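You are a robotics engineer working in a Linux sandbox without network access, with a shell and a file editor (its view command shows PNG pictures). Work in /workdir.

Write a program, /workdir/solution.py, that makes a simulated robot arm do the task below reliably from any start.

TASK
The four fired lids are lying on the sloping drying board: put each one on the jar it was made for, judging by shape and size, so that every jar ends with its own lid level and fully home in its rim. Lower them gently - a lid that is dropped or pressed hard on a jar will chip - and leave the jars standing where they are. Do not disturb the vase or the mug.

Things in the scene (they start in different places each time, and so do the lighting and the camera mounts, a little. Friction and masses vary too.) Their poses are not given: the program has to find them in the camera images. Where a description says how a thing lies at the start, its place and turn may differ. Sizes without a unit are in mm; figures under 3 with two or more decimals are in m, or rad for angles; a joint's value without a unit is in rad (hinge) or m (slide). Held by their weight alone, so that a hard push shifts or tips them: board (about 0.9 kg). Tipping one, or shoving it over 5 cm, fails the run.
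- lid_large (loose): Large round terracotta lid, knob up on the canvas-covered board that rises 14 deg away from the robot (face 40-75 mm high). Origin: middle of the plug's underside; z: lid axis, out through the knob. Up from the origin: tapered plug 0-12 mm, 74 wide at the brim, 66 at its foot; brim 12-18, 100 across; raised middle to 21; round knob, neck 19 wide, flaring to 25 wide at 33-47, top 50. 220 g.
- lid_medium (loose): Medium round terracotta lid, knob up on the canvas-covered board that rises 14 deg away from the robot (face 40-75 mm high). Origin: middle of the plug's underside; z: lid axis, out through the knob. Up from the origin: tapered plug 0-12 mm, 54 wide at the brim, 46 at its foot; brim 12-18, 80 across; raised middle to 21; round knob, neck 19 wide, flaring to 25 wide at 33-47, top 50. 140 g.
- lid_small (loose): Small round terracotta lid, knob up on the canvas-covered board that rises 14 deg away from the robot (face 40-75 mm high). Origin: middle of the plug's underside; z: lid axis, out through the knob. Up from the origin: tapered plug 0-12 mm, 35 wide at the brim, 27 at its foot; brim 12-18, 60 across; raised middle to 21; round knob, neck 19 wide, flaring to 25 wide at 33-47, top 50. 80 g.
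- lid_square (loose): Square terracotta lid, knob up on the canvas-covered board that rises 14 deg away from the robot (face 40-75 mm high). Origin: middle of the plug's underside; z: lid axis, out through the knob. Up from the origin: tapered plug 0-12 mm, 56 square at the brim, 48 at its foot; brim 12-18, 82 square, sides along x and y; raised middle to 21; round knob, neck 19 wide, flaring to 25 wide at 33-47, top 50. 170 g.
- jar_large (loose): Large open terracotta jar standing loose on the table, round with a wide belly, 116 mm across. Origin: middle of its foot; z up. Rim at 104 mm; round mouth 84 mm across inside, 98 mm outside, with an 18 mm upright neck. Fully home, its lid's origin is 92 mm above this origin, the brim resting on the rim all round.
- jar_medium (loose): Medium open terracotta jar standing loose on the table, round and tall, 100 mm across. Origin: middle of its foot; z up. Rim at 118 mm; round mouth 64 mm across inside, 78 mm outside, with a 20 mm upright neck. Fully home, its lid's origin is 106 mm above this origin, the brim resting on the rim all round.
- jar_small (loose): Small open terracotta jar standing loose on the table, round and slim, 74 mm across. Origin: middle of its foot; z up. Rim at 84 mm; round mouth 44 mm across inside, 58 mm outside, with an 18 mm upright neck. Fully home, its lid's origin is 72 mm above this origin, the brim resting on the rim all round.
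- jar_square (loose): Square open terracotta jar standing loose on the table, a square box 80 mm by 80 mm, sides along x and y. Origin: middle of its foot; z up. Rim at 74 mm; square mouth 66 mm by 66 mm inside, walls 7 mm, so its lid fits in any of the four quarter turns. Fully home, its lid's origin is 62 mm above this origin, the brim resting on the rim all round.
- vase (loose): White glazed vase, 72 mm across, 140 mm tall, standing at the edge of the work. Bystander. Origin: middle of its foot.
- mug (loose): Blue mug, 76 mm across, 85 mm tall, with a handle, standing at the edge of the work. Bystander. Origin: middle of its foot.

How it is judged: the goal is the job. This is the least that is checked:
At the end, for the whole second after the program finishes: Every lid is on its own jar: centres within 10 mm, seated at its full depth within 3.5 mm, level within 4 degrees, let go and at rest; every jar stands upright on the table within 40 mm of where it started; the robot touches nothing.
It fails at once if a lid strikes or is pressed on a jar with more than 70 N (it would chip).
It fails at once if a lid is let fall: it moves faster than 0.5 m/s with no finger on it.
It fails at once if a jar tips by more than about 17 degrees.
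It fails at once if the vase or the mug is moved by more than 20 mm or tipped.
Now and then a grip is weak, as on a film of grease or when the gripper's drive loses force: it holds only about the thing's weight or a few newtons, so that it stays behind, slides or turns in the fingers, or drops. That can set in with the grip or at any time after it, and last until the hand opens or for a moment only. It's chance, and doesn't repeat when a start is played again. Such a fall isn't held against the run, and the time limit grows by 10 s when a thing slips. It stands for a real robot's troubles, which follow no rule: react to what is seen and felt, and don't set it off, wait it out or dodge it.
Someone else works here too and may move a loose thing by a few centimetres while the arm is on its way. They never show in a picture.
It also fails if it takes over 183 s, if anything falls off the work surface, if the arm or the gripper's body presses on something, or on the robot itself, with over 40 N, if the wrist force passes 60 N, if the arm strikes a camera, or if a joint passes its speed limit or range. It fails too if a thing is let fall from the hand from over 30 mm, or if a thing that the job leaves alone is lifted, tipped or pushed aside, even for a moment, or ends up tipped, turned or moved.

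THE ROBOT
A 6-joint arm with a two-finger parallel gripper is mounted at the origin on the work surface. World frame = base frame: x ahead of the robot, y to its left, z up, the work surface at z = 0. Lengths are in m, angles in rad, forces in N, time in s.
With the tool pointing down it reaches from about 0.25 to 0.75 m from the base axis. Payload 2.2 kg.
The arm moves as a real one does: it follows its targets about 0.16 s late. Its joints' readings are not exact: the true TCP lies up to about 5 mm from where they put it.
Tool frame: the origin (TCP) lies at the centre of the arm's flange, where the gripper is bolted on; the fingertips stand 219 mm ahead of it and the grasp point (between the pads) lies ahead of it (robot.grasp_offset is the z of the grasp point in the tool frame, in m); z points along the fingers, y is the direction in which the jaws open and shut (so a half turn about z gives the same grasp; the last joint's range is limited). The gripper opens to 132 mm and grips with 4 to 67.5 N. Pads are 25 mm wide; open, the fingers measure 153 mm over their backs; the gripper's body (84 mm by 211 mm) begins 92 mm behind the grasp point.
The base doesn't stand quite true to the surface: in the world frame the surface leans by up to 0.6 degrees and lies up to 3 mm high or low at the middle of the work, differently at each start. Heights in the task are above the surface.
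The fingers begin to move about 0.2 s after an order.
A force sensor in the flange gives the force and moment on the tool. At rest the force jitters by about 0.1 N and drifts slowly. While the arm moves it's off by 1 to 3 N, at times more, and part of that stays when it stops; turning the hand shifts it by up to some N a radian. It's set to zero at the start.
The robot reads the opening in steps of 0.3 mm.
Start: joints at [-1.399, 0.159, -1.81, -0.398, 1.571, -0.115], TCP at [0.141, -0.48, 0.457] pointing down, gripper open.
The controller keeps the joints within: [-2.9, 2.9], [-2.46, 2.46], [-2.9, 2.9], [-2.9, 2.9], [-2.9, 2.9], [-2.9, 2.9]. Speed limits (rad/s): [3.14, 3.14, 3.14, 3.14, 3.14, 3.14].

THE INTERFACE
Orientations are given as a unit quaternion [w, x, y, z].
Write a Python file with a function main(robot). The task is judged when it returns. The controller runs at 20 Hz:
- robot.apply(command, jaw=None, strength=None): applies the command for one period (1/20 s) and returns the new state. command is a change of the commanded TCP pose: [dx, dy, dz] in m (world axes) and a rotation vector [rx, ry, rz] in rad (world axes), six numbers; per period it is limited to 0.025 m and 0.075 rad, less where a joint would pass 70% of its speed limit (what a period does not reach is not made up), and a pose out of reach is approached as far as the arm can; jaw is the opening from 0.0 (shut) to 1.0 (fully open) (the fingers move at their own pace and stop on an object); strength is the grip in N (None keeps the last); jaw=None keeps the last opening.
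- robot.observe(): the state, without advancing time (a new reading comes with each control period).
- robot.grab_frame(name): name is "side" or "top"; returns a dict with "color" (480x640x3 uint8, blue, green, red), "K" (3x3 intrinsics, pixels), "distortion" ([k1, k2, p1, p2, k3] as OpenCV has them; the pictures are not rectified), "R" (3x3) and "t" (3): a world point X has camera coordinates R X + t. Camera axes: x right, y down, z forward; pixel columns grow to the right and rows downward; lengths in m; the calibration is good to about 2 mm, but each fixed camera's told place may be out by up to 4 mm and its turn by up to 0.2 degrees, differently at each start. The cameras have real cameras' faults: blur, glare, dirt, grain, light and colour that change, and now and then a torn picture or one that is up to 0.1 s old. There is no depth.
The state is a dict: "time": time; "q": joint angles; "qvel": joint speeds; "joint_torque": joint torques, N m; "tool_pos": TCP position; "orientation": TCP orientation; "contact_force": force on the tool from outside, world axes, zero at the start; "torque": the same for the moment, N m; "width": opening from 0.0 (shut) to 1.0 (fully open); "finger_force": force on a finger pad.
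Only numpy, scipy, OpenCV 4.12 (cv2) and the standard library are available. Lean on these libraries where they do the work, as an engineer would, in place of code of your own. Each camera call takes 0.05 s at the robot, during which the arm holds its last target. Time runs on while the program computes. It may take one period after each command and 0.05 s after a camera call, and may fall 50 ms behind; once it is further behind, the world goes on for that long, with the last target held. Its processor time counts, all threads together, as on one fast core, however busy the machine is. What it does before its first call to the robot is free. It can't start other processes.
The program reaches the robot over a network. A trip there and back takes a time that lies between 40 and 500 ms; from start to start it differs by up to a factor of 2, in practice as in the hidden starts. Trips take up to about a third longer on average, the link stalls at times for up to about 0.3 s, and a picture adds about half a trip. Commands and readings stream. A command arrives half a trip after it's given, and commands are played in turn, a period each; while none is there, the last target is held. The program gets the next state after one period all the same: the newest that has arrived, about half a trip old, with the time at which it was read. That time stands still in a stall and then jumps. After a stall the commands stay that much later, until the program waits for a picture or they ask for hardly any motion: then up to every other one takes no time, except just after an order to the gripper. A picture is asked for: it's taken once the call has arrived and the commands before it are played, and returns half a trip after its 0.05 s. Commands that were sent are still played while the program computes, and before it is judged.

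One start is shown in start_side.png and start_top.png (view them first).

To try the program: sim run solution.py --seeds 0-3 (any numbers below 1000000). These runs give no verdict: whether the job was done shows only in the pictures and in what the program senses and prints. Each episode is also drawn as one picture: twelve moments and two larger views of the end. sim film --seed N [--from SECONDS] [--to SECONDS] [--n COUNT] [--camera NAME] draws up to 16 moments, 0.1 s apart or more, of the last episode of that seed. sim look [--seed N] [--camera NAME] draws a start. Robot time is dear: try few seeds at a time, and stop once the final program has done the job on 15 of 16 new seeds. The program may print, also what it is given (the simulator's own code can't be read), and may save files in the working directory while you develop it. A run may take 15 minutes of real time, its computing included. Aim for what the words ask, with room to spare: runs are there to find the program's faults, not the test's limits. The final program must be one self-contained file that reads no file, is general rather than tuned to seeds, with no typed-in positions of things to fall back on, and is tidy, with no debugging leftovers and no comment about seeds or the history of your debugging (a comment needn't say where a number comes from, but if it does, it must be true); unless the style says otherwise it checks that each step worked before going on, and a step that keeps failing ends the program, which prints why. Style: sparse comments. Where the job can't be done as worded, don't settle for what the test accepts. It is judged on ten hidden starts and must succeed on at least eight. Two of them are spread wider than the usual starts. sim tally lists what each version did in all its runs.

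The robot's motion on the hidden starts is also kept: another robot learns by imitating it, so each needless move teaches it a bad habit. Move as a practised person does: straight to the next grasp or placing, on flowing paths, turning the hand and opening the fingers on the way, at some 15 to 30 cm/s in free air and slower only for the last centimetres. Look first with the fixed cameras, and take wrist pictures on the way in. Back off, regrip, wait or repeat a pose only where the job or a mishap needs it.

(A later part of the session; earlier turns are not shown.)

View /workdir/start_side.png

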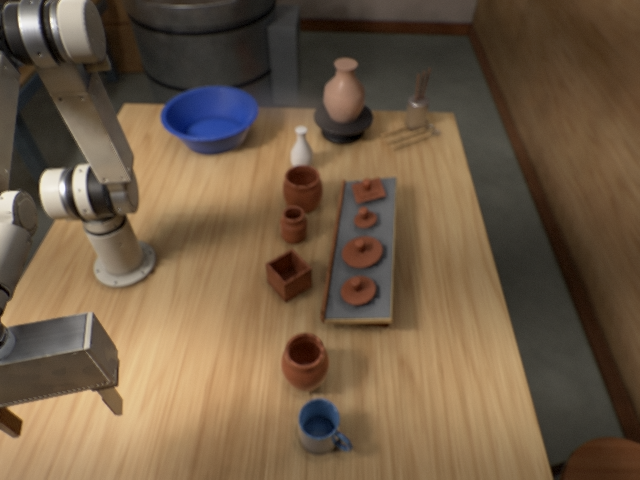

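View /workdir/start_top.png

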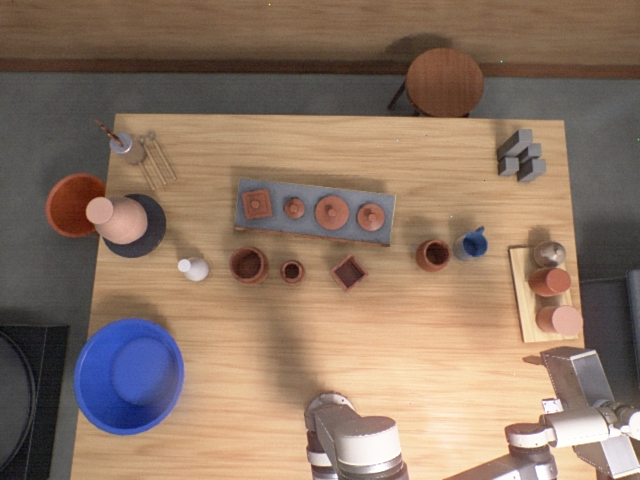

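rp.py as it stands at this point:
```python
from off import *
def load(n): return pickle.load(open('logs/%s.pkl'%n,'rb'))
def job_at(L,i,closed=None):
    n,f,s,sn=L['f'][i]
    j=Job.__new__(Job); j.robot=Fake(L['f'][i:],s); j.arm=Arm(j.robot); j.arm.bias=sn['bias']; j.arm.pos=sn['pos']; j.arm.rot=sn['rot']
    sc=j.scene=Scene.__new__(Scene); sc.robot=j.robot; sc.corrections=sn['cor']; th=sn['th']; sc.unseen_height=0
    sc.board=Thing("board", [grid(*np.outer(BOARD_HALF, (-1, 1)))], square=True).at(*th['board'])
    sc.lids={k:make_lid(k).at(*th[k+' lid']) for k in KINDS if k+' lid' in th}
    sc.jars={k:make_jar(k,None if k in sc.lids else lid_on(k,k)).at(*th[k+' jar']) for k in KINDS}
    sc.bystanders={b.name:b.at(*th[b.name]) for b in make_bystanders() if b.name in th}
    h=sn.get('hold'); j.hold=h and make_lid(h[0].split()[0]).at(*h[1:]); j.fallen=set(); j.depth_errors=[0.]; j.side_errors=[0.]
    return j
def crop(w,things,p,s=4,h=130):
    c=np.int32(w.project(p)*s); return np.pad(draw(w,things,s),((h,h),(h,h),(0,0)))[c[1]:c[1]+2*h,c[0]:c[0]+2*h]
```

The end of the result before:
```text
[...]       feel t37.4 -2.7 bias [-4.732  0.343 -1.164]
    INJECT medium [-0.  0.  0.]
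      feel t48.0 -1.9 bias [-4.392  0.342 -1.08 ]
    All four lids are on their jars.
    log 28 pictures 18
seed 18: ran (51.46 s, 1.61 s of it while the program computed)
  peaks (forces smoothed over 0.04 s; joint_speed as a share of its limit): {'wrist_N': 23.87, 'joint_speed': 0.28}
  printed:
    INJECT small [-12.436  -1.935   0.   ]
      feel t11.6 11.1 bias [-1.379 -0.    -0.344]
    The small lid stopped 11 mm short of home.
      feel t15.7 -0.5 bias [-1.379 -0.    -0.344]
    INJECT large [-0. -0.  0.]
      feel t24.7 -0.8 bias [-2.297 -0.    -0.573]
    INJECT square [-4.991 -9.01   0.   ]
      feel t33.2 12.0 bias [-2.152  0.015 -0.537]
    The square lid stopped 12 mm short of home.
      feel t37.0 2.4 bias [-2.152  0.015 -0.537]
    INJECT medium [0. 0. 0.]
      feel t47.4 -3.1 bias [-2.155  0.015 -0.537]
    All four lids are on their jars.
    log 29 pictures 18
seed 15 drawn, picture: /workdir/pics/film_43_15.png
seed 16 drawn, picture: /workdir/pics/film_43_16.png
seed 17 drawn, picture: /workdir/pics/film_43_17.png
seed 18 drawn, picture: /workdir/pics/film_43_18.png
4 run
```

```bash
cd /workdir; python3 - <<'E'
from rp import *
hits=[];N=0
for fn in sorted(glob.glob('logs/*.pkl')+glob.glob('data/*.pkl')):
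    L=pickle.load(open(fn,'rb'))
    for cam in ('top','side'):
        F=[(i,f[1]['color']) for i,f in enumerate(L['f']) if f[0]==cam]
        if len(F)<2: continue
        G=[cv2.Sobel(cv2.GaussianBlur(f[...,2].astype('f4'),(0,0),1.5),-1,1,0) for i,f in F]; ref=np.median(G,0) if len(G)>2 else G[0]
        for (i,f),g in zip(F,G):
            N+=1; sh=np.arange(-20,21); c=np.array([(np.roll(g,-s,1)*ref)[:,25:-25].reshape(24,-1).sum(1) for s in sh]); b=sh[c.argmax(0)]
            if (abs(b)>=1).sum()>=2: hits.append((fn,cam,i,b))
print(N,len(hits))
for h in hits[:25]: print(*h)
seen=set()
for n in range(31):
    L=load(n); key=tuple(L['f'][0][1]['t'])
    if key in seen: continue
    seen.add(key); r=Fake(L['f'][:2],L['f'][0][2]); j=Job(r); v=j.look('top','side'); s=j.scene
    print(n,np.array([s.matcher(t,v).score(t) for t in s.things()+[s.board]]))
E
sed -n '585,1100p' solution.py; awk 'length>120' solution.py
```

```text
811 210
logs/0.pkl side 11 [12 -1  0  0  0  0  0  0  0  0  0  0  0  0  0  0  0  0  0  0  0  0  0  0]
logs/1.pkl side 1 [1 8 0 0 0 0 0 0 0 0 0 0 0 0 0 0 0 0 0 0 0 0 0 0]
logs/1.pkl side 2 [-1  0  0  0  0  0  0  2  0  0  0  0  0  0  0  0  0  0  0  0  0  0  0  0]
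logs/1.pkl side 11 [ 1 -2  0  0  0  0  0  0  0  0  0  0  0  0  0  0  0  0  0  0  0  0  0  0]
logs/1.pkl side 12 [  1 -10   0   0   0   0   0   0   0   0   0   0   0   0   0   0   0   0   0   0   0   0   0   0]
logs/1.pkl side 15 [ 1 -1  0  0  0  0  0  0  0  0  0  0  0  0  0  0  0  0  0  0  0  0  0  0]
logs/10.pkl top 26 [  0   0   0   0   0   0   0   0   0   0   0   0   0   0   0   0   0   0 -18   0   0   0  15   1]
logs/10.pkl side 1 [ 0  0 14  0  0  0  0  0  1  0  0  0  0  0  0  0  0  0  0  0  0  0  0  0]
logs/10.pkl side 3 [ 0 -1  0  0  0  0 -1  0  0  0  0  0  0  0  0  0  0  0  0  0  0  0  0  0]
logs/10.pkl side 5 [ 1  0 -1  0  0  0  0  0  0  0  0  0  0  0  0  0  0  0  0  0  0  0  0  0]
logs/10.pkl side 6 [ 1 -1  1  0  0  0  0  0  0  0  0  0  0  0  0  0  0  0  0  0  0  0  0  0]
logs/10.pkl side 7 [ 0  0  0  0 -2  1  0  0  0  0  0  0  0  0  0  0  0  0  0  0  0  0  0  0]
logs/10.pkl side 8 [-1  0  0  0 -2  1  0  0  0  0  0  0  0  0  0  0  0  0  0  0  0  0  0  0]
logs/10.pkl side 10 [ 0  1 -1  0  1  0  0  0  0  0  0  0  0  0  0  0  0  0  0  0  0  0  0  0]
logs/10.pkl side 11 [ 0  2 -1  0  0  0  0  0  0  0  0  0  0  0  0  0  0  0  0  0  0  0  0  0]
logs/10.pkl side 12 [ 0  2 -1  0  0  0  0  0  0  0  0  0  0  0  0  0  0  0  0  0  0  0  0  0]
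logs/10.pkl side 13 [-2  0  0  1  0  0  0  0  0  0  0  0  0  0  0  0  0  0  0  0  0  0  0  0]
logs/10.pkl side 14 [  1   0   0 -16   9   0   0   0   0   0   0   0   0   0   0   0   0   0   0   0   0   0   0   0]
logs/10.pkl side 16 [0 1 2 0 0 0 0 0 0 0 0 0 0 0 0 0 0 0 0 0 0 0 0 0]
logs/10.pkl side 17 [-2  0 -1  0  0  0  0  0  0  0  0  0  0  0  0  0  0  0  0  0  0  0  0  0]
logs/10.pkl side 18 [-1  0 -1  0  0  0  0  0  0  0  0  0  0  0  0  0  0  0  0  0  0  0  0  0]
logs/10.pkl side 19 [-2  0 -1  0  0  0  0  0  0  0  0  0  0  0  0  0  0  0  0  0  0  0  0  0]
logs/10.pkl side 20 [1 0 0 0 0 0 0 0 0 1 0 0 0 0 0 0 0 0 0 0 0 0 0 0]
logs/10.pkl side 21 [-1 20 -1  0  0  0  0  0  0  0  0  0  0  0  0  0  0  0  0  0  0  0  0  0]
logs/10.pkl side 27 [ 0  1 -1  0  0  0  0  0  0  0  0  0  0  0  0  0  0  0  0  0  0  0  0  0]
0 [0.95 0.94 0.94 0.85 0.83 0.8  0.81 0.76 0.49 0.55 0.87]
1 [0.91 0.91 0.86 0.83 0.79 0.76 0.72 0.74 0.62 0.49 0.84]
2 [0.92 0.93 0.85 0.87 0.75 0.75 0.74 0.67 0.56 0.4  0.85]
3 [0.88 0.87 0.91 0.87 0.78 0.67 0.72 0.69 0.58 0.55 0.87]
5 [0.93 0.91 0.91 0.88 0.8  0.8  0.81 0.67 0.52 0.58 0.82]
6 [0.87 0.94 0.94 0.81 0.8  0.83 0.79 0.72 0.57 0.4  0.85]
7 [0.94 0.94 0.91 0.88 0.83 0.84 0.8  0.75 0.6  0.63 0.88]
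8 [0.91 0.91 0.89 0.82 0.72 0.7  0.65 0.66 0.48 0.54 0.81]
9 [0.83 0.92 0.88 0.87 0.79 0.73 0.74 0.66 0.66 0.39 0.82]
10 [0.94 0.94 0.89 0.88 0.76 0.82 0.8  0.69 0.66 0.62 0.88]
11 [0.92 0.94 0.89 0.87 0.82 0.82 0.79 0.69 0.5  0.56 0.86]
12 [0.95 0.94 0.91 0.86 0.78 0.73 0.74 0.72 0.55 0.63 0.84]
13 [0.91 0.93 0.93 0.88 0.73 0.75 0.83 0.75 0.7  0.65 0.87]
17 [0.92 0.89 0.9  0.86 0.74 0.71 0.65 0.59 0.58 0.48 0.82]
18 [0.94 0.92 0.93 0.89 0.79 0.8  0.82 0.76 0.62 0.6  0.81]
27 [0.9  0.93 0.93 0.88 0.79 0.78 0.79 0.71 0.68 0.72 0.85]
28 [0.89 0.9  0.9  0.82 0.69 0.72 0.73 0.7  0.49 0.54 0.78]
29 [0.83 0.93 0.82 0.84 0.8  0.76 0.76 0.76 0.57 0.54 0.78]
30 [0.95 0.93 0.93 0.88 0.8  0.83 0.76 0.74 0.61 0.54 0.84]
            found += [self.fit_freely(guess, views) for _, guess in ranked(guesses)[:5]]
        return ranked(found)[0]

    def fit_freely(self, lid, views):
        matcher = self.matcher(lid, views)
        lid = matcher.fit(lid, lid.twists(np.eye(3), lid.rot.T[:2]), (3, 2, 2, 1.5, 1.5))
        above_table = min(solid[:, 2].min() for solid in lid.solids()) > -0.012
        return matcher.score(lid) * min(1, matcher.in_sight(lid) / 0.7) * above_table, lid

    def skyline(self, points, radius, but=None):
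        """The top of the tallest thing within the radius of each point."""
        rise = ((points - self.board.pos)[:, :2] @ self.board.rot[:2, 0] + radius).clip(-0.04, BOARD_HALF[0])
        tops = self.over_board(points, radius + 0.008) * (self.board.pos[2] + rise * np.tan(SLOPE))
        for solid in (solid for thing in self.things(but) for solid in thing.solids()):
            centre = solid.mean(0)
            near = norm((points - centre)[:, :2]) < radius + norm((solid - centre)[:, :2]).max()
            tops = np.maximum(tops, near * solid[:, 2].max())
        return tops


# ---------------------------------------------------------------- motion

def heading(rot):
    """The yaw of the line on which the jaws open."""
    return np.arctan2(-rot[1, 1], -rot[0, 1])


def posture(pos, rot):
    """The joint angles for a pose of the grasp point, and the places of shoulder, elbow and both wrist ends."""
    head = pos - rot[:, 2] * HAND
    q1 = np.arctan2(head[1], head[0]) - np.arcsin(SIDE_STEP / max(norm(head[:2]), SIDE_STEP))
    out, across = np.array([[np.cos(q1), np.sin(q1), 0], [-np.sin(q1), np.cos(q1), 0]])
    pitch = np.arctan2(-rot[2, 2], rot[:, 2] @ out)
    link = out * np.sin(pitch) + Z * np.cos(pitch)
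    wrist = head - link * WRIST
    reach, rise = wrist @ out, wrist[2] - SHOULDER
    fold = (reach ** 2 + rise ** 2 - UPPER_ARM ** 2 - FOREARM ** 2) / (2 * UPPER_ARM * FOREARM)
    q3 = -np.arccos(np.clip(fold, -1, 1))
    q2 = np.arctan2(reach, rise) + np.arctan2(FOREARM * np.sin(q3), UPPER_ARM + FOREARM * np.cos(q3))
    q5, q6 = np.arccos(-across @ rot[:, 2]), np.arctan2(-link @ rot[:, 1], link @ rot[:, 0])
    elbow = Z * SHOULDER + UPPER_ARM * (out * np.sin(q2) + Z * np.cos(q2))
    return np.array([q1, q2, q3, pitch - q2 + q3, q5, q6]), [Z * SHOULDER, elbow, wrist, head]


def strain(pos, rot):
    """0 for an easy pose, 1 or more for one too near a joint's stop, a straight elbow or a reversed hand."""
    q = posture(pos, rot)[0]
    return max(0, abs(q).max() - 2.6, q[2] + 0.45, abs(heading(rot)) - 1.35) / 0.2


def robot_solids(pos, rot, gap):
    """Rough convex pieces of the robot, for what it hides."""
    parts = [grid((-0.039, 0.039), (-0.108, 0.108), (-0.2, -0.106))]
    parts += [grid((-0.015, 0.015), side * (gap / 2 + np.array([-MM, 0.013])), (-0.11, 0.012)) for side in (-1, 1)]
    joints = posture(pos, rot)[1]
    links = [np.vstack([stack([(r, -0.7 * r), (r, 0.7 * r)]) + end for end in ends])
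             for r, *ends in zip((130, 85, 55), joints, joints[1:])]
    return [part @ rot.T + pos for part in parts] + links


class Arm:
    """Streams poses of the grasp point. `bias` takes the arm's own readings into the scene's frame."""

    def __init__(self, robot):
        self.robot, self.state = robot, robot.observe()
        self.bias, self.stride = np.zeros(3), np.zeros(3)
        self.pos, self.rot = self.sensed()

    def sensed(self):
        rot = Rotation.from_quat(self.state["orientation"], scalar_first=True).as_matrix()
        return self.state["tool_pos"] + rot[:, 2] * self.robot.grasp_offset + self.bias, rot

    def gap(self):
        return self.state["width"] * OPENING

    def load(self):
        return np.r_[self.state["contact_force"], self.state["torque"]]

    def check_arrival(self):
        if norm(self.sensed()[0] - self.pos) > 0.015:
            raise Mishap("the hand did not get where it was sent")

    def holds_knob(self):
        return 0.016 < self.gap() < 0.031

    def shift_bias(self, shift):
        self.bias, self.pos = self.bias + shift, self.pos + shift

    def step(self, pos=None, rot=None, gap=None):
        pos, rot = self.pos if pos is None else pos, self.rot if rot is None else rot
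        self.stride = pos - self.pos
        travel = self.stride - (rot[:, 2] - self.rot[:, 2]) * self.robot.grasp_offset
        grip = {} if gap is None else dict(jaw=gap / OPENING, strength=GRIP_FORCE)
        self.state = self.robot.apply(np.r_[travel, rotvec(rot @ self.rot.T)], **grip)
        self.pos, self.rot = pos, rot

    def wait(self, periods, gap=None):
        for i in range(periods):
            self.step(gap=None if i else gap)

    def settle(self):
        """Brake, let the readings catch up, and carry on from where the arm really is."""
        for _ in range(6):
            self.step(self.pos + 0.7 * self.stride)
        since = self.state["time"]
        for _ in range(30):
            self.step()
            if self.state["time"] > since + 0.3 and norm(self.state["qvel"]) < 0.03:
                break
        pos, rot = self.sensed()
        if norm(pos - self.pos) > 6 * MM:
            self.pos, self.rot = pos, rot

    def plan(self, corners, rot, speed, accel):
        """Timed poses along the corners, rounded off; the hand turns between the first and the last leg."""
        corners = np.array([self.pos, *corners])
        along = lengths(corners) + np.linspace(0, 2 * MM, len(corners))
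        marks = np.linspace(0, along[-1], int(along[-1] / MM) + 20)
        points = np.pad(resample(marks, along, corners), ((80, 80), (0, 0)), "reflect", reflect_type="odd")
        points = gaussian_filter1d(points, 18, axis=0)[80:-80]
        swing, quarter = rotvec(rot @ self.rot.T), along[-1] / 4
        share = np.interp(marks, [min(along[1], 2 * quarter), max(along[-2], 3 * quarter)], [0, 1])
        share = share ** 2 * (3 - 2 * share)
        some = np.linspace(0, len(marks) - 1, 20).astype(int)
        angles = np.array([posture(points[i], turn(swing * share[i]) @ self.rot)[0] for i in some])
        joint_steps = abs(np.diff(resample(marks, marks[some], angles), axis=0)).max(1)
        turn_times = np.maximum(np.diff(share) * norm(swing) / HAND_RATE, joint_steps / JOINT_RATE)
        steps = np.maximum(np.diff(lengths(points)), turn_times * speed) + 1e-9
        bend = norm(np.diff(unit(np.diff(points, axis=0)), axis=0)) / steps[1:]
        limit = np.r_[0, np.minimum(speed ** 2, 2 * accel / (bend + 1e-6)), 0]
        gain = 2 * accel * np.r_[0, steps.cumsum()]
        pace = np.sqrt(np.minimum(np.minimum.accumulate(limit - gain) + gain,
                                  np.minimum.accumulate((limit + gain)[::-1])[::-1] - gain).clip(1e-12))
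        times = np.r_[0, (2 * steps / (pace[1:] + pace[:-1])).cumsum()]
        timed = resample(np.arange(0, times[-1] + 2 * PERIOD, PERIOD), times, np.c_[points, share])
        timed = uniform_filter1d(timed, 3, axis=0, mode="nearest")
        return [(row[:3], turn(swing * row[3]) @ self.rot) for row in timed]

    def move(self, corners, rot=None, speed=0.28, accel=0.7, gap=None, watch=None):
        before = self.state["contact_force"]
        for i, pose in enumerate(self.plan(corners, self.rot if rot is None else rot, speed, accel)):
            self.step(*pose, gap=None if i else gap)
            if norm(self.state["contact_force"]) > max(BUMP_FORCE, norm(before) + 15):
                for back in self.plan([self.sensed()[0] + Z * 5 * MM], self.rot, speed, 3.0):
                    self.step(*back)
                raise Mishap("the hand ran into something")
            if watch:
                watch()

    def feel(self, goal, clear, beyond):
        """Creep straight to the goal and up to `beyond` past it; nothing is expected before the last `clear`.

        Returns how far short of the goal it touched (None if it did not), and the wrist's load before that.
        """
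        way = unit(goal - self.pos)
        loads, stop = [], -2 * MM
        for _ in range(160):
            short = (goal - self.sensed()[0]) @ way
            loads.append(self.load())
            free = np.median(loads[-24:], 0)
            if (free - np.mean(loads[-2:], 0))[:3] @ way > TOUCH_FORCE * (1 if short < 3 * MM else 2.5):
                return short, free
            if short < -beyond:
                break
            # The readings come late, so the target is kept only a little ahead of them.
            stop = min(stop, short - 2.5 * MM)
            left = (goal - self.pos) @ way
            room = left - max(stop, min(short, clear) - 7.5 * MM)
            self.step(self.pos + way * np.clip(room, 0, 0.8 * MM))
        return None, free


# ---------------------------------------------------------------- the job

def likeliest_mouth(touches):
    """Where to aim next, given the (aim, contact point) of each landing on the rim."""
    axis = span(0.026, MM)
    mouths = grid(axis, axis)
    belief = np.exp(-0.5 * norm(mouths[:, :2] / [6 * MM, 8 * MM]) ** 2)
    for aim, contact in touches:
        belief *= np.interp(norm(aim - mouths), [6 * MM, 9 * MM], [0.003, 1])
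        belief *= np.exp(unit(aim - mouths) @ unit(contact) * min(1.8, norm(contact) / (8 * MM)))
    return mouths[gaussian_filter(belief.reshape(len(axis), -1), 5).argmax()]


class Job:
    def __init__(self, robot):
        self.robot, self.scene, self.arm = robot, Scene(robot), Arm(robot)
        self.hold = None  # the lid in the hand, posed in the hand's frame
        self.fallen, self.doubted = set(), set()  # lids off the canvas, and lids let go short of home
        self.side_errors, self.depth_errors = [0.0], [0.0]

    def run(self):
        for _ in range(3):
            while self.scene.lids:
                self.put_on(self.next_kind())
            self.arm.move([self.arm.pos - self.arm.rot[:, 2] * 0.07])
            if self.all_home():
                print("All four lids are on their jars.")
                return
        raise Failure("not seated: " + ", ".join(lid.name for lid in self.scene.lids.values()))

    def next_kind(self):
        """The least travel, with the tallest jar closed last so that its knob is not in the hand's way."""
        lids, jars = self.scene.lids, self.scene.jars

        def cost(order):
            starts = [self.arm.pos] + [jars[k].pos for k in order]
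            return sum(norm((lids[k].pos - s)[:2]) for k, s in zip(order, starts)) + ("medium" in order[:-1])
        return min(itertools.permutations(lids), key=cost)[0]

    def put_on(self, kind):
        for tries_left in reversed(range(TRIES)):
            if self.arm.state["time"] > TIME_LIMIT:
                raise Failure(f"no time left for the {kind} lid")
            try:
                if self.hold is None:
                    self.pick(kind)
                self.place(kind)
            except Mishap as mishap:
                print(f"{self.arm.state['time']:.1f} s, {kind} lid: {mishap}")
                if not tries_left:
                    raise Failure(f"the {kind} lid went wrong {TRIES} times") from mishap
                self.recover(kind)
            if kind not in self.scene.lids:
                return

    def look(self, *names):
        views = [self.scene.view(name) for name in names]
        self.arm.state = self.robot.observe()
        for view in views:
            view.arm = robot_solids(*self.arm.sensed(), self.arm.gap())
        return views

    def held(self, pos, rot):
        return self.hold.at(pos + rot @ self.hold.pos, rot @ self.hold.rot)

    def set_hold(self, lid):
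        pos, rot = self.arm.sensed()[0], self.arm.rot
        self.hold = lid.at(rot.T @ (lid.pos - pos), rot.T @ lid.rot)

    def check_grip(self):
        if self.hold is not None and not self.arm.holds_knob():
            raise Mishap("it slipped out of the fingers")

    def travel(self, goal, rot):
        """One arc to the goal, as low as the things on the way allow."""
        arm, hold = self.arm, self.hold
        radius, hang = (0.045, FINGERTIP) if hold is None else (hold.radius, norm(hold.pos))
        share = np.linspace(0, 1, 50)
        way = arm.pos + np.outer(share, goal - arm.pos)
        nearest = min(0.3, norm(arm.pos[:2]), norm(goal[:2]))
        way[:, :2] *= np.maximum(1, nearest / norm(way[:, :2]))[:, None]
        tops = self.scene.skyline(way, radius + 0.012, hold)
        if norm((goal - arm.pos)[:2]) > 0.07:
            tops = np.maximum(tops, self.scene.unseen_height) + 0.012
            way[[0, -1], 2] += 0.025 * (arm.pos[2] < 0.2), 0.012
        profile = np.c_[share, np.maximum(way[:, 2], tops + hang + 0.01)]
        crest = np.sort(ConvexHull(np.vstack([profile, [[0, -1], [1, -1]]])).vertices)[:-2]
        way[:, 2] = np.interp(share, *profile[crest].T)
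        arm.move([*way, goal], rot, gap=GAP if hold is None else None, watch=self.check_grip)

    def crowding(self, pos, rot, lid):
        """How deep the open hand would reach into the things around the lid."""
        hand = np.vstack([grid(span(0.042, 0.014), span(0.105, 0.015), [-0.092]),
                          grid((-0.013, 0.013), (-0.04, -0.02, 0.02, 0.04), (FINGERTIP, -0.02, -0.05))])
        points = np.vstack([hand @ rot.T + pos, posture(pos, rot)[1][2] + stack([(70, -50)])[::4]])
        return max(0, (self.scene.skyline(points, 4 * MM, lid) + 6 * MM - points[:, 2]).max())

    def placing(self, kind, hold, rot):
        """The easiest (cost, hand rotation) in which a lid, now held with this rotation, fits its jar."""
        jar, knob = self.scene.jars[kind], self.scene.seat(kind) + Z * GRIP_HEIGHT
        level = lean(rot @ hold.axis).T @ rot
        turns = span(1.5, 0.15)
        if hold.square:
            turns = rotvec(jar.rot @ (level @ hold.rot).T)[2] + np.arange(-3, 4) * np.pi / 2
        options = [(angle, turn(Z * angle) @ level) for angle in turns]
        return min(((0.6 * abs(angle) + 0.6 * heading(r) ** 2 + 3 * strain(knob, r) ** 2, r)
                    for angle, r in options), key=lambda option: option[0])

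    def grasping(self, kind):
        """The hand's rotation for the grasp: jaws along the slope, and the knob in the side camera's sight."""
        lid = self.scene.lids[kind]
        knob, options = lid.world(Z * GRIP_HEIGHT), []
        for yaw, pitch in itertools.product(span(1.5, 0.1), span(0.6, 0.3) if kind in self.fallen else [0]):
            rot = lean(lid.axis) @ turn(Z * yaw) @ DOWN @ turn(Y * pitch)
            effort = strain(knob, rot)
            if tilt(-rot[:, 2]) < 0.7 and effort < 1:
                options.append((0.3 * yaw ** 2 + 8 * rot[2, 0] ** 2 + 10 * pitch ** 2 + 2 * effort, rot))
        least, best = np.inf, None
        for cost, rot in sorted(options, key=lambda option: option[0]):
            if cost < least:
                cost += self.placing(kind, lid.at(lid.pos, rot.T @ lid.rot), rot)[0]
            if cost < least:
                crowding = self.crowding(knob, rot, lid)
                if cost + 500 * crowding < least and crowding < 12 * MM:
                    least, best = cost + 500 * crowding, rot
        if best is None:
            raise Failure(f"the hand cannot get at the knob of the {lid.name}, "
                          f"which lies tilted by {np.degrees(tilt(lid.axis)):.0f} degrees")
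        return best

    def approach(self, kind):
        """Bring the open hand over the knob, and follow the lid if it has been moved meanwhile."""
        scene = self.scene
        for _ in range(TRIES):
            lid, rot = scene.lids[kind], self.grasping(kind)
            self.travel(lid.world(Z * GRIP_HEIGHT) - rot[:, 2] * 0.04, rot)
            if kind in self.fallen:
                return
            now = scene.track(lid, self.look("side")) or scene.track(lid, self.look("side"))
            self.arm.check_arrival()
            if self.arm.gap() < GAP - 0.01:
                raise Mishap("the fingers did not open")
            if now is None:
                raise Mishap("it is no longer where it was")
            scene.lids[kind] = now
            if norm(now.pos - lid.pos) < 6 * MM:
                return
            print(f"The {lid.name} has moved by {norm(now.pos - lid.pos) / MM:.0f} mm.")
        raise Mishap("it does not stay put")

    def pick(self, kind):
        self.approach(kind)
        arm, scene, rot, lying = self.arm, self.scene, self.arm.rot, self.scene.lids[kind]
        knob, fallen = lying.world(Z * GRIP_HEIGHT), kind in self.fallen
        if fallen:
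            short, _ = arm.feel(knob, 0.04, -2 * MM)
            if short is not None:
                arm.move([knob - rot[:, 2] * (short + 3 * MM)], accel=3.0)
        else:
            arm.move([knob], speed=0.1, accel=0.45)
        arm.wait(8, gap=0.0)
        views = self.look("side")
        for _ in range(12):
            if arm.gap() > 0.027 or arm.state["finger_force"] < 1:
                arm.step()
        if not arm.holds_knob():
            raise Mishap("the fingers missed the knob")
        # The jaws have centred the knob, which shows where the hand really is along them.
        near = lying.world(grid(span(0.012), span(0.012)))
        score, lid = scene.matcher(lying, views).search(lying, near, [lying.rot])[0]
        lid = lid if score > (SURE if fallen else FOUND) else lying
        offset = rot[:, 1] * ((lid.world(Z * GRIP_HEIGHT) - arm.sensed()[0]) @ rot[:, 1])
        if score > FOUND and not fallen and norm(arm.bias + offset) < 0.012:
            arm.shift_bias(offset)
        else:
            lid = lid.at(lid.pos - offset)
        self.set_hold(lid.at(lid.pos + rot[:, 1] * np.mean(self.side_errors)))
        scene.update(views, but=lying)

    def inspect_hold(self, views, knocked):
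        """Correct the lid's place along the jaws, and note whether it has slid or turned in them."""
        pos, jaws = self.arm.sensed()[0], self.arm.rot[:, 1]
        lid = self.held(pos, self.arm.rot)
        matcher = self.scene.matcher(lid, views)
        if knocked:
            seen = matcher.fit(lid, np.c_[lid.twists([jaws]), np.r_[np.cross(jaws, lid.pos - pos), jaws]])
            if matcher.score(seen) > max(FOUND, matcher.score(lid) + 0.05):
                self.set_hold(seen)
            return
        places = lid.pos + grid(span(0.008), np.arange(-0.016, 0.01, 0.004))[:, :2] @ [jaws, Z]
        score, seen = matcher.search(lid, places, twists=lid.twists([jaws, Z]))[0]
        aside, sunk = (seen.pos - lid.pos) @ jaws, lid.pos[2] - seen.pos[2]
        if score > FOUND and abs(aside) < 0.01:
            self.side_errors.append(aside + np.mean(self.side_errors))
            self.set_hold(seen.at(lid.pos + jaws * aside - Z * sunk * (sunk > 5 * MM)))

    def aim(self, kind):
        """The hand's pose with the held lid home."""
        rot = self.placing(kind, self.hold, self.arm.rot)[1]
        return self.scene.seat(kind) - rot @ self.hold.pos + Z * np.mean(self.depth_errors), rot

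    def hover(self, kind, knocked):
        """Bring the lid over its jar and check both in a picture; returns the hand's pose for home."""
        arm, scene = self.arm, self.scene
        for _ in range(TRIES):
            home, rot = self.aim(kind)
            self.travel(home + Z * (PLUG + 0.022), rot)
            arm.wait(4)
            views = self.look("side")
            self.check_grip()
            arm.check_arrival()
            jar, scene.lids[kind] = scene.jars[kind], self.held(arm.pos, arm.rot)
            now = scene.track(jar, views) or scene.track(jar, self.look("side"))
            if now is None:
                raise Mishap("its jar is not to be seen")
            scene.jars[kind] = now
            if norm(now.pos - jar.pos) < 6 * MM:
                self.inspect_hold(views, knocked)
                return self.aim(kind)
            print(f"The {jar.name} has moved by {norm(now.pos - jar.pos) / MM:.0f} mm.")
        raise Mishap("its jar does not stay put")

    def lift_off_rim(self, free):
        """Lift a plug that has landed on the rim; returns where it touched, from the moment about its foot."""
        arm, loads = self.arm, []
        lever = self.held(*arm.sensed()).pos - arm.state["tool_pos"] - arm.bias
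        for _ in range(9):
            loads.append(arm.load() - free)
            arm.step(arm.pos + Z * 2 * MM)
        load = np.mean(sorted(loads, key=lambda load: load[2])[-3:], 0)
        return np.cross(Z, load[3:] - np.cross(lever, load[:3])) / load[2] if load[2] > 5.5 else None

    def place(self, kind):
        arm, nudge, touches = self.arm, np.zeros(3), []
        for attempt in range(TRIES):
            home, rot = self.hover(kind, knocked=attempt > 0)
            arm.move([home + nudge + Z * (PLUG + 3 * MM)], rot, speed=0.08, accel=0.45, watch=self.check_grip)
            short, free = arm.feel(home + nudge, PLUG, 7 * MM)
            self.check_grip()
            if short is None or short < 4 * MM or attempt == TRIES - 1:
                break
            print(f"The {kind} lid stopped {short / MM:.0f} mm short of home.")
            contact = self.lift_off_rim(free)
            if contact is not None:
                touches.append((nudge, contact))
                nudge = likeliest_mouth(touches)
        self.scene.lids[kind], self.hold = self.held(*arm.sensed()), None
        arm.step(np.r_[arm.pos[:2], arm.sensed()[0][2] - 0.7 * MM], gap=GAP)
        arm.wait(4)
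        if short is None or short >= 4 * MM:
            self.doubted.add(kind)
            raise Mishap("it was not felt to go home")
        self.depth_errors.append(np.mean(self.depth_errors) + max(short, -3 * MM))
        self.doubted.discard(kind)
        self.scene.set_lid(kind, None)

    def step_aside(self, spot, views):
        """Move the least that lets both cameras see the surroundings of the spot."""
        arm = self.arm
        points, options = spot * [1, 1, 0] + grid(span(0.1, 0.05), span(0.1, 0.05), (0.02, 0.1)), []
        for bearing, reach in itertools.product(span(1.2, 0.15), (0.33, 0.45)):
            pos = turn(Z * bearing) @ [reach, 0, 0.24]
            rot = turn(Z * max(bearing - 1.1, np.clip(heading(arm.rot), -0.5, 0.5))) @ DOWN
            solids = robot_solids(pos, rot, GAP)
            clear = np.mean([outside(view.project(points), view.polygons(solids), 0) for view in views])
            options.append((clear - 0.15 * norm(pos - arm.pos), pos, rot))
        _, pos, rot = ranked(options)[0]
        if norm(pos - arm.pos) > 0.02:
            self.travel(pos, rot)

    def recover(self, kind):
        arm, scene = self.arm, self.scene
        if self.hold is not None:
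            scene.lids[kind] = self.held(*arm.sensed())
        arm.settle()
        if self.hold is not None and arm.holds_knob():
            self.step_aside(scene.jars[kind].pos, self.look("top", "side"))
            scene.lids[kind] = self.held(arm.pos, arm.rot)
            scene.update(self.look("top", "side"), but=scene.lids[kind])
            return
        self.hold = None
        arm.wait(4, gap=GAP)
        headroom = arm.pos[2] - scene.skyline(arm.pos[None], 0.03, scene.lids[kind])[0]
        if headroom < 0.07:
            arm.move([arm.pos - arm.rot[:, 2] * min(0.08 - headroom, 0.06)])
        views = self.find_again(kind, self.look("top", "side"))
        for other in scene.update(views, but=scene.lids.get(kind)):
            views = self.find_again(other, views)

    def find_again(self, kind, views):
        """Find a lid that got away, moving aside only if it is not in plain sight; returns the last views."""
        scene, lid = self.scene, self.scene.lids[kind]
        for attempt in range(4):
            if attempt == 1:
                self.step_aside(lid.pos, views)
            if attempt:
                views = self.look("top", "side")
            state, found = scene.find_on_jar(kind, kind, views)
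            if state == "level" and kind not in self.doubted:
                scene.set_lid(kind, None)
                return views
            score, flat = scene.find_lying_flat(lid, views)
            on_canvas = flat.axis @ scene.board.axis > 0.999 and score > SURE + 0.05
            if score > CLEAR or (on_canvas and not attempt):
                found = flat
            elif not attempt:
                continue
            elif found is None:
                perched = [scene.find_on_jar(kind, other, views)[1] for other in scene.lids if other != kind]
                score, found = ranked([(score + 0.05, flat), scene.fit_freely(flat, views),
                                       scene.find_anyhow(lid, flat.pos, views), *((SURE, p) for p in perched if p)])[0]
                if score < (SURE if attempt < 3 else FOUND):
                    continue
            scene.set_lid(kind, found)
            self.fallen = self.fallen - {kind} if on_canvas and found is flat else self.fallen | {kind}
            return views
        raise Failure(f"cannot find the {lid.name} again")

    def all_home(self):
        """Check the closed jars in both cameras; a lid that is off or askew is put back on the list."""
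        scene, views = self.scene, self.look("top", "side")
        scene.update(views)
        for kind in KINDS:
            if scene.find_on_jar(kind, kind, views)[0] in ("off", "askew"):
                print(f"The {kind} lid does not look seated.")
                scene.set_lid(kind, make_lid(kind).at(scene.seat(kind)))
                views = self.find_again(kind, self.look("top", "side"))
        return not scene.lids


def main(robot):
    cv2.setNumThreads(1)
    try:
        Job(robot).run()
    except (Failure, Mishap) as reason:
        print("Stopped:", reason)
```

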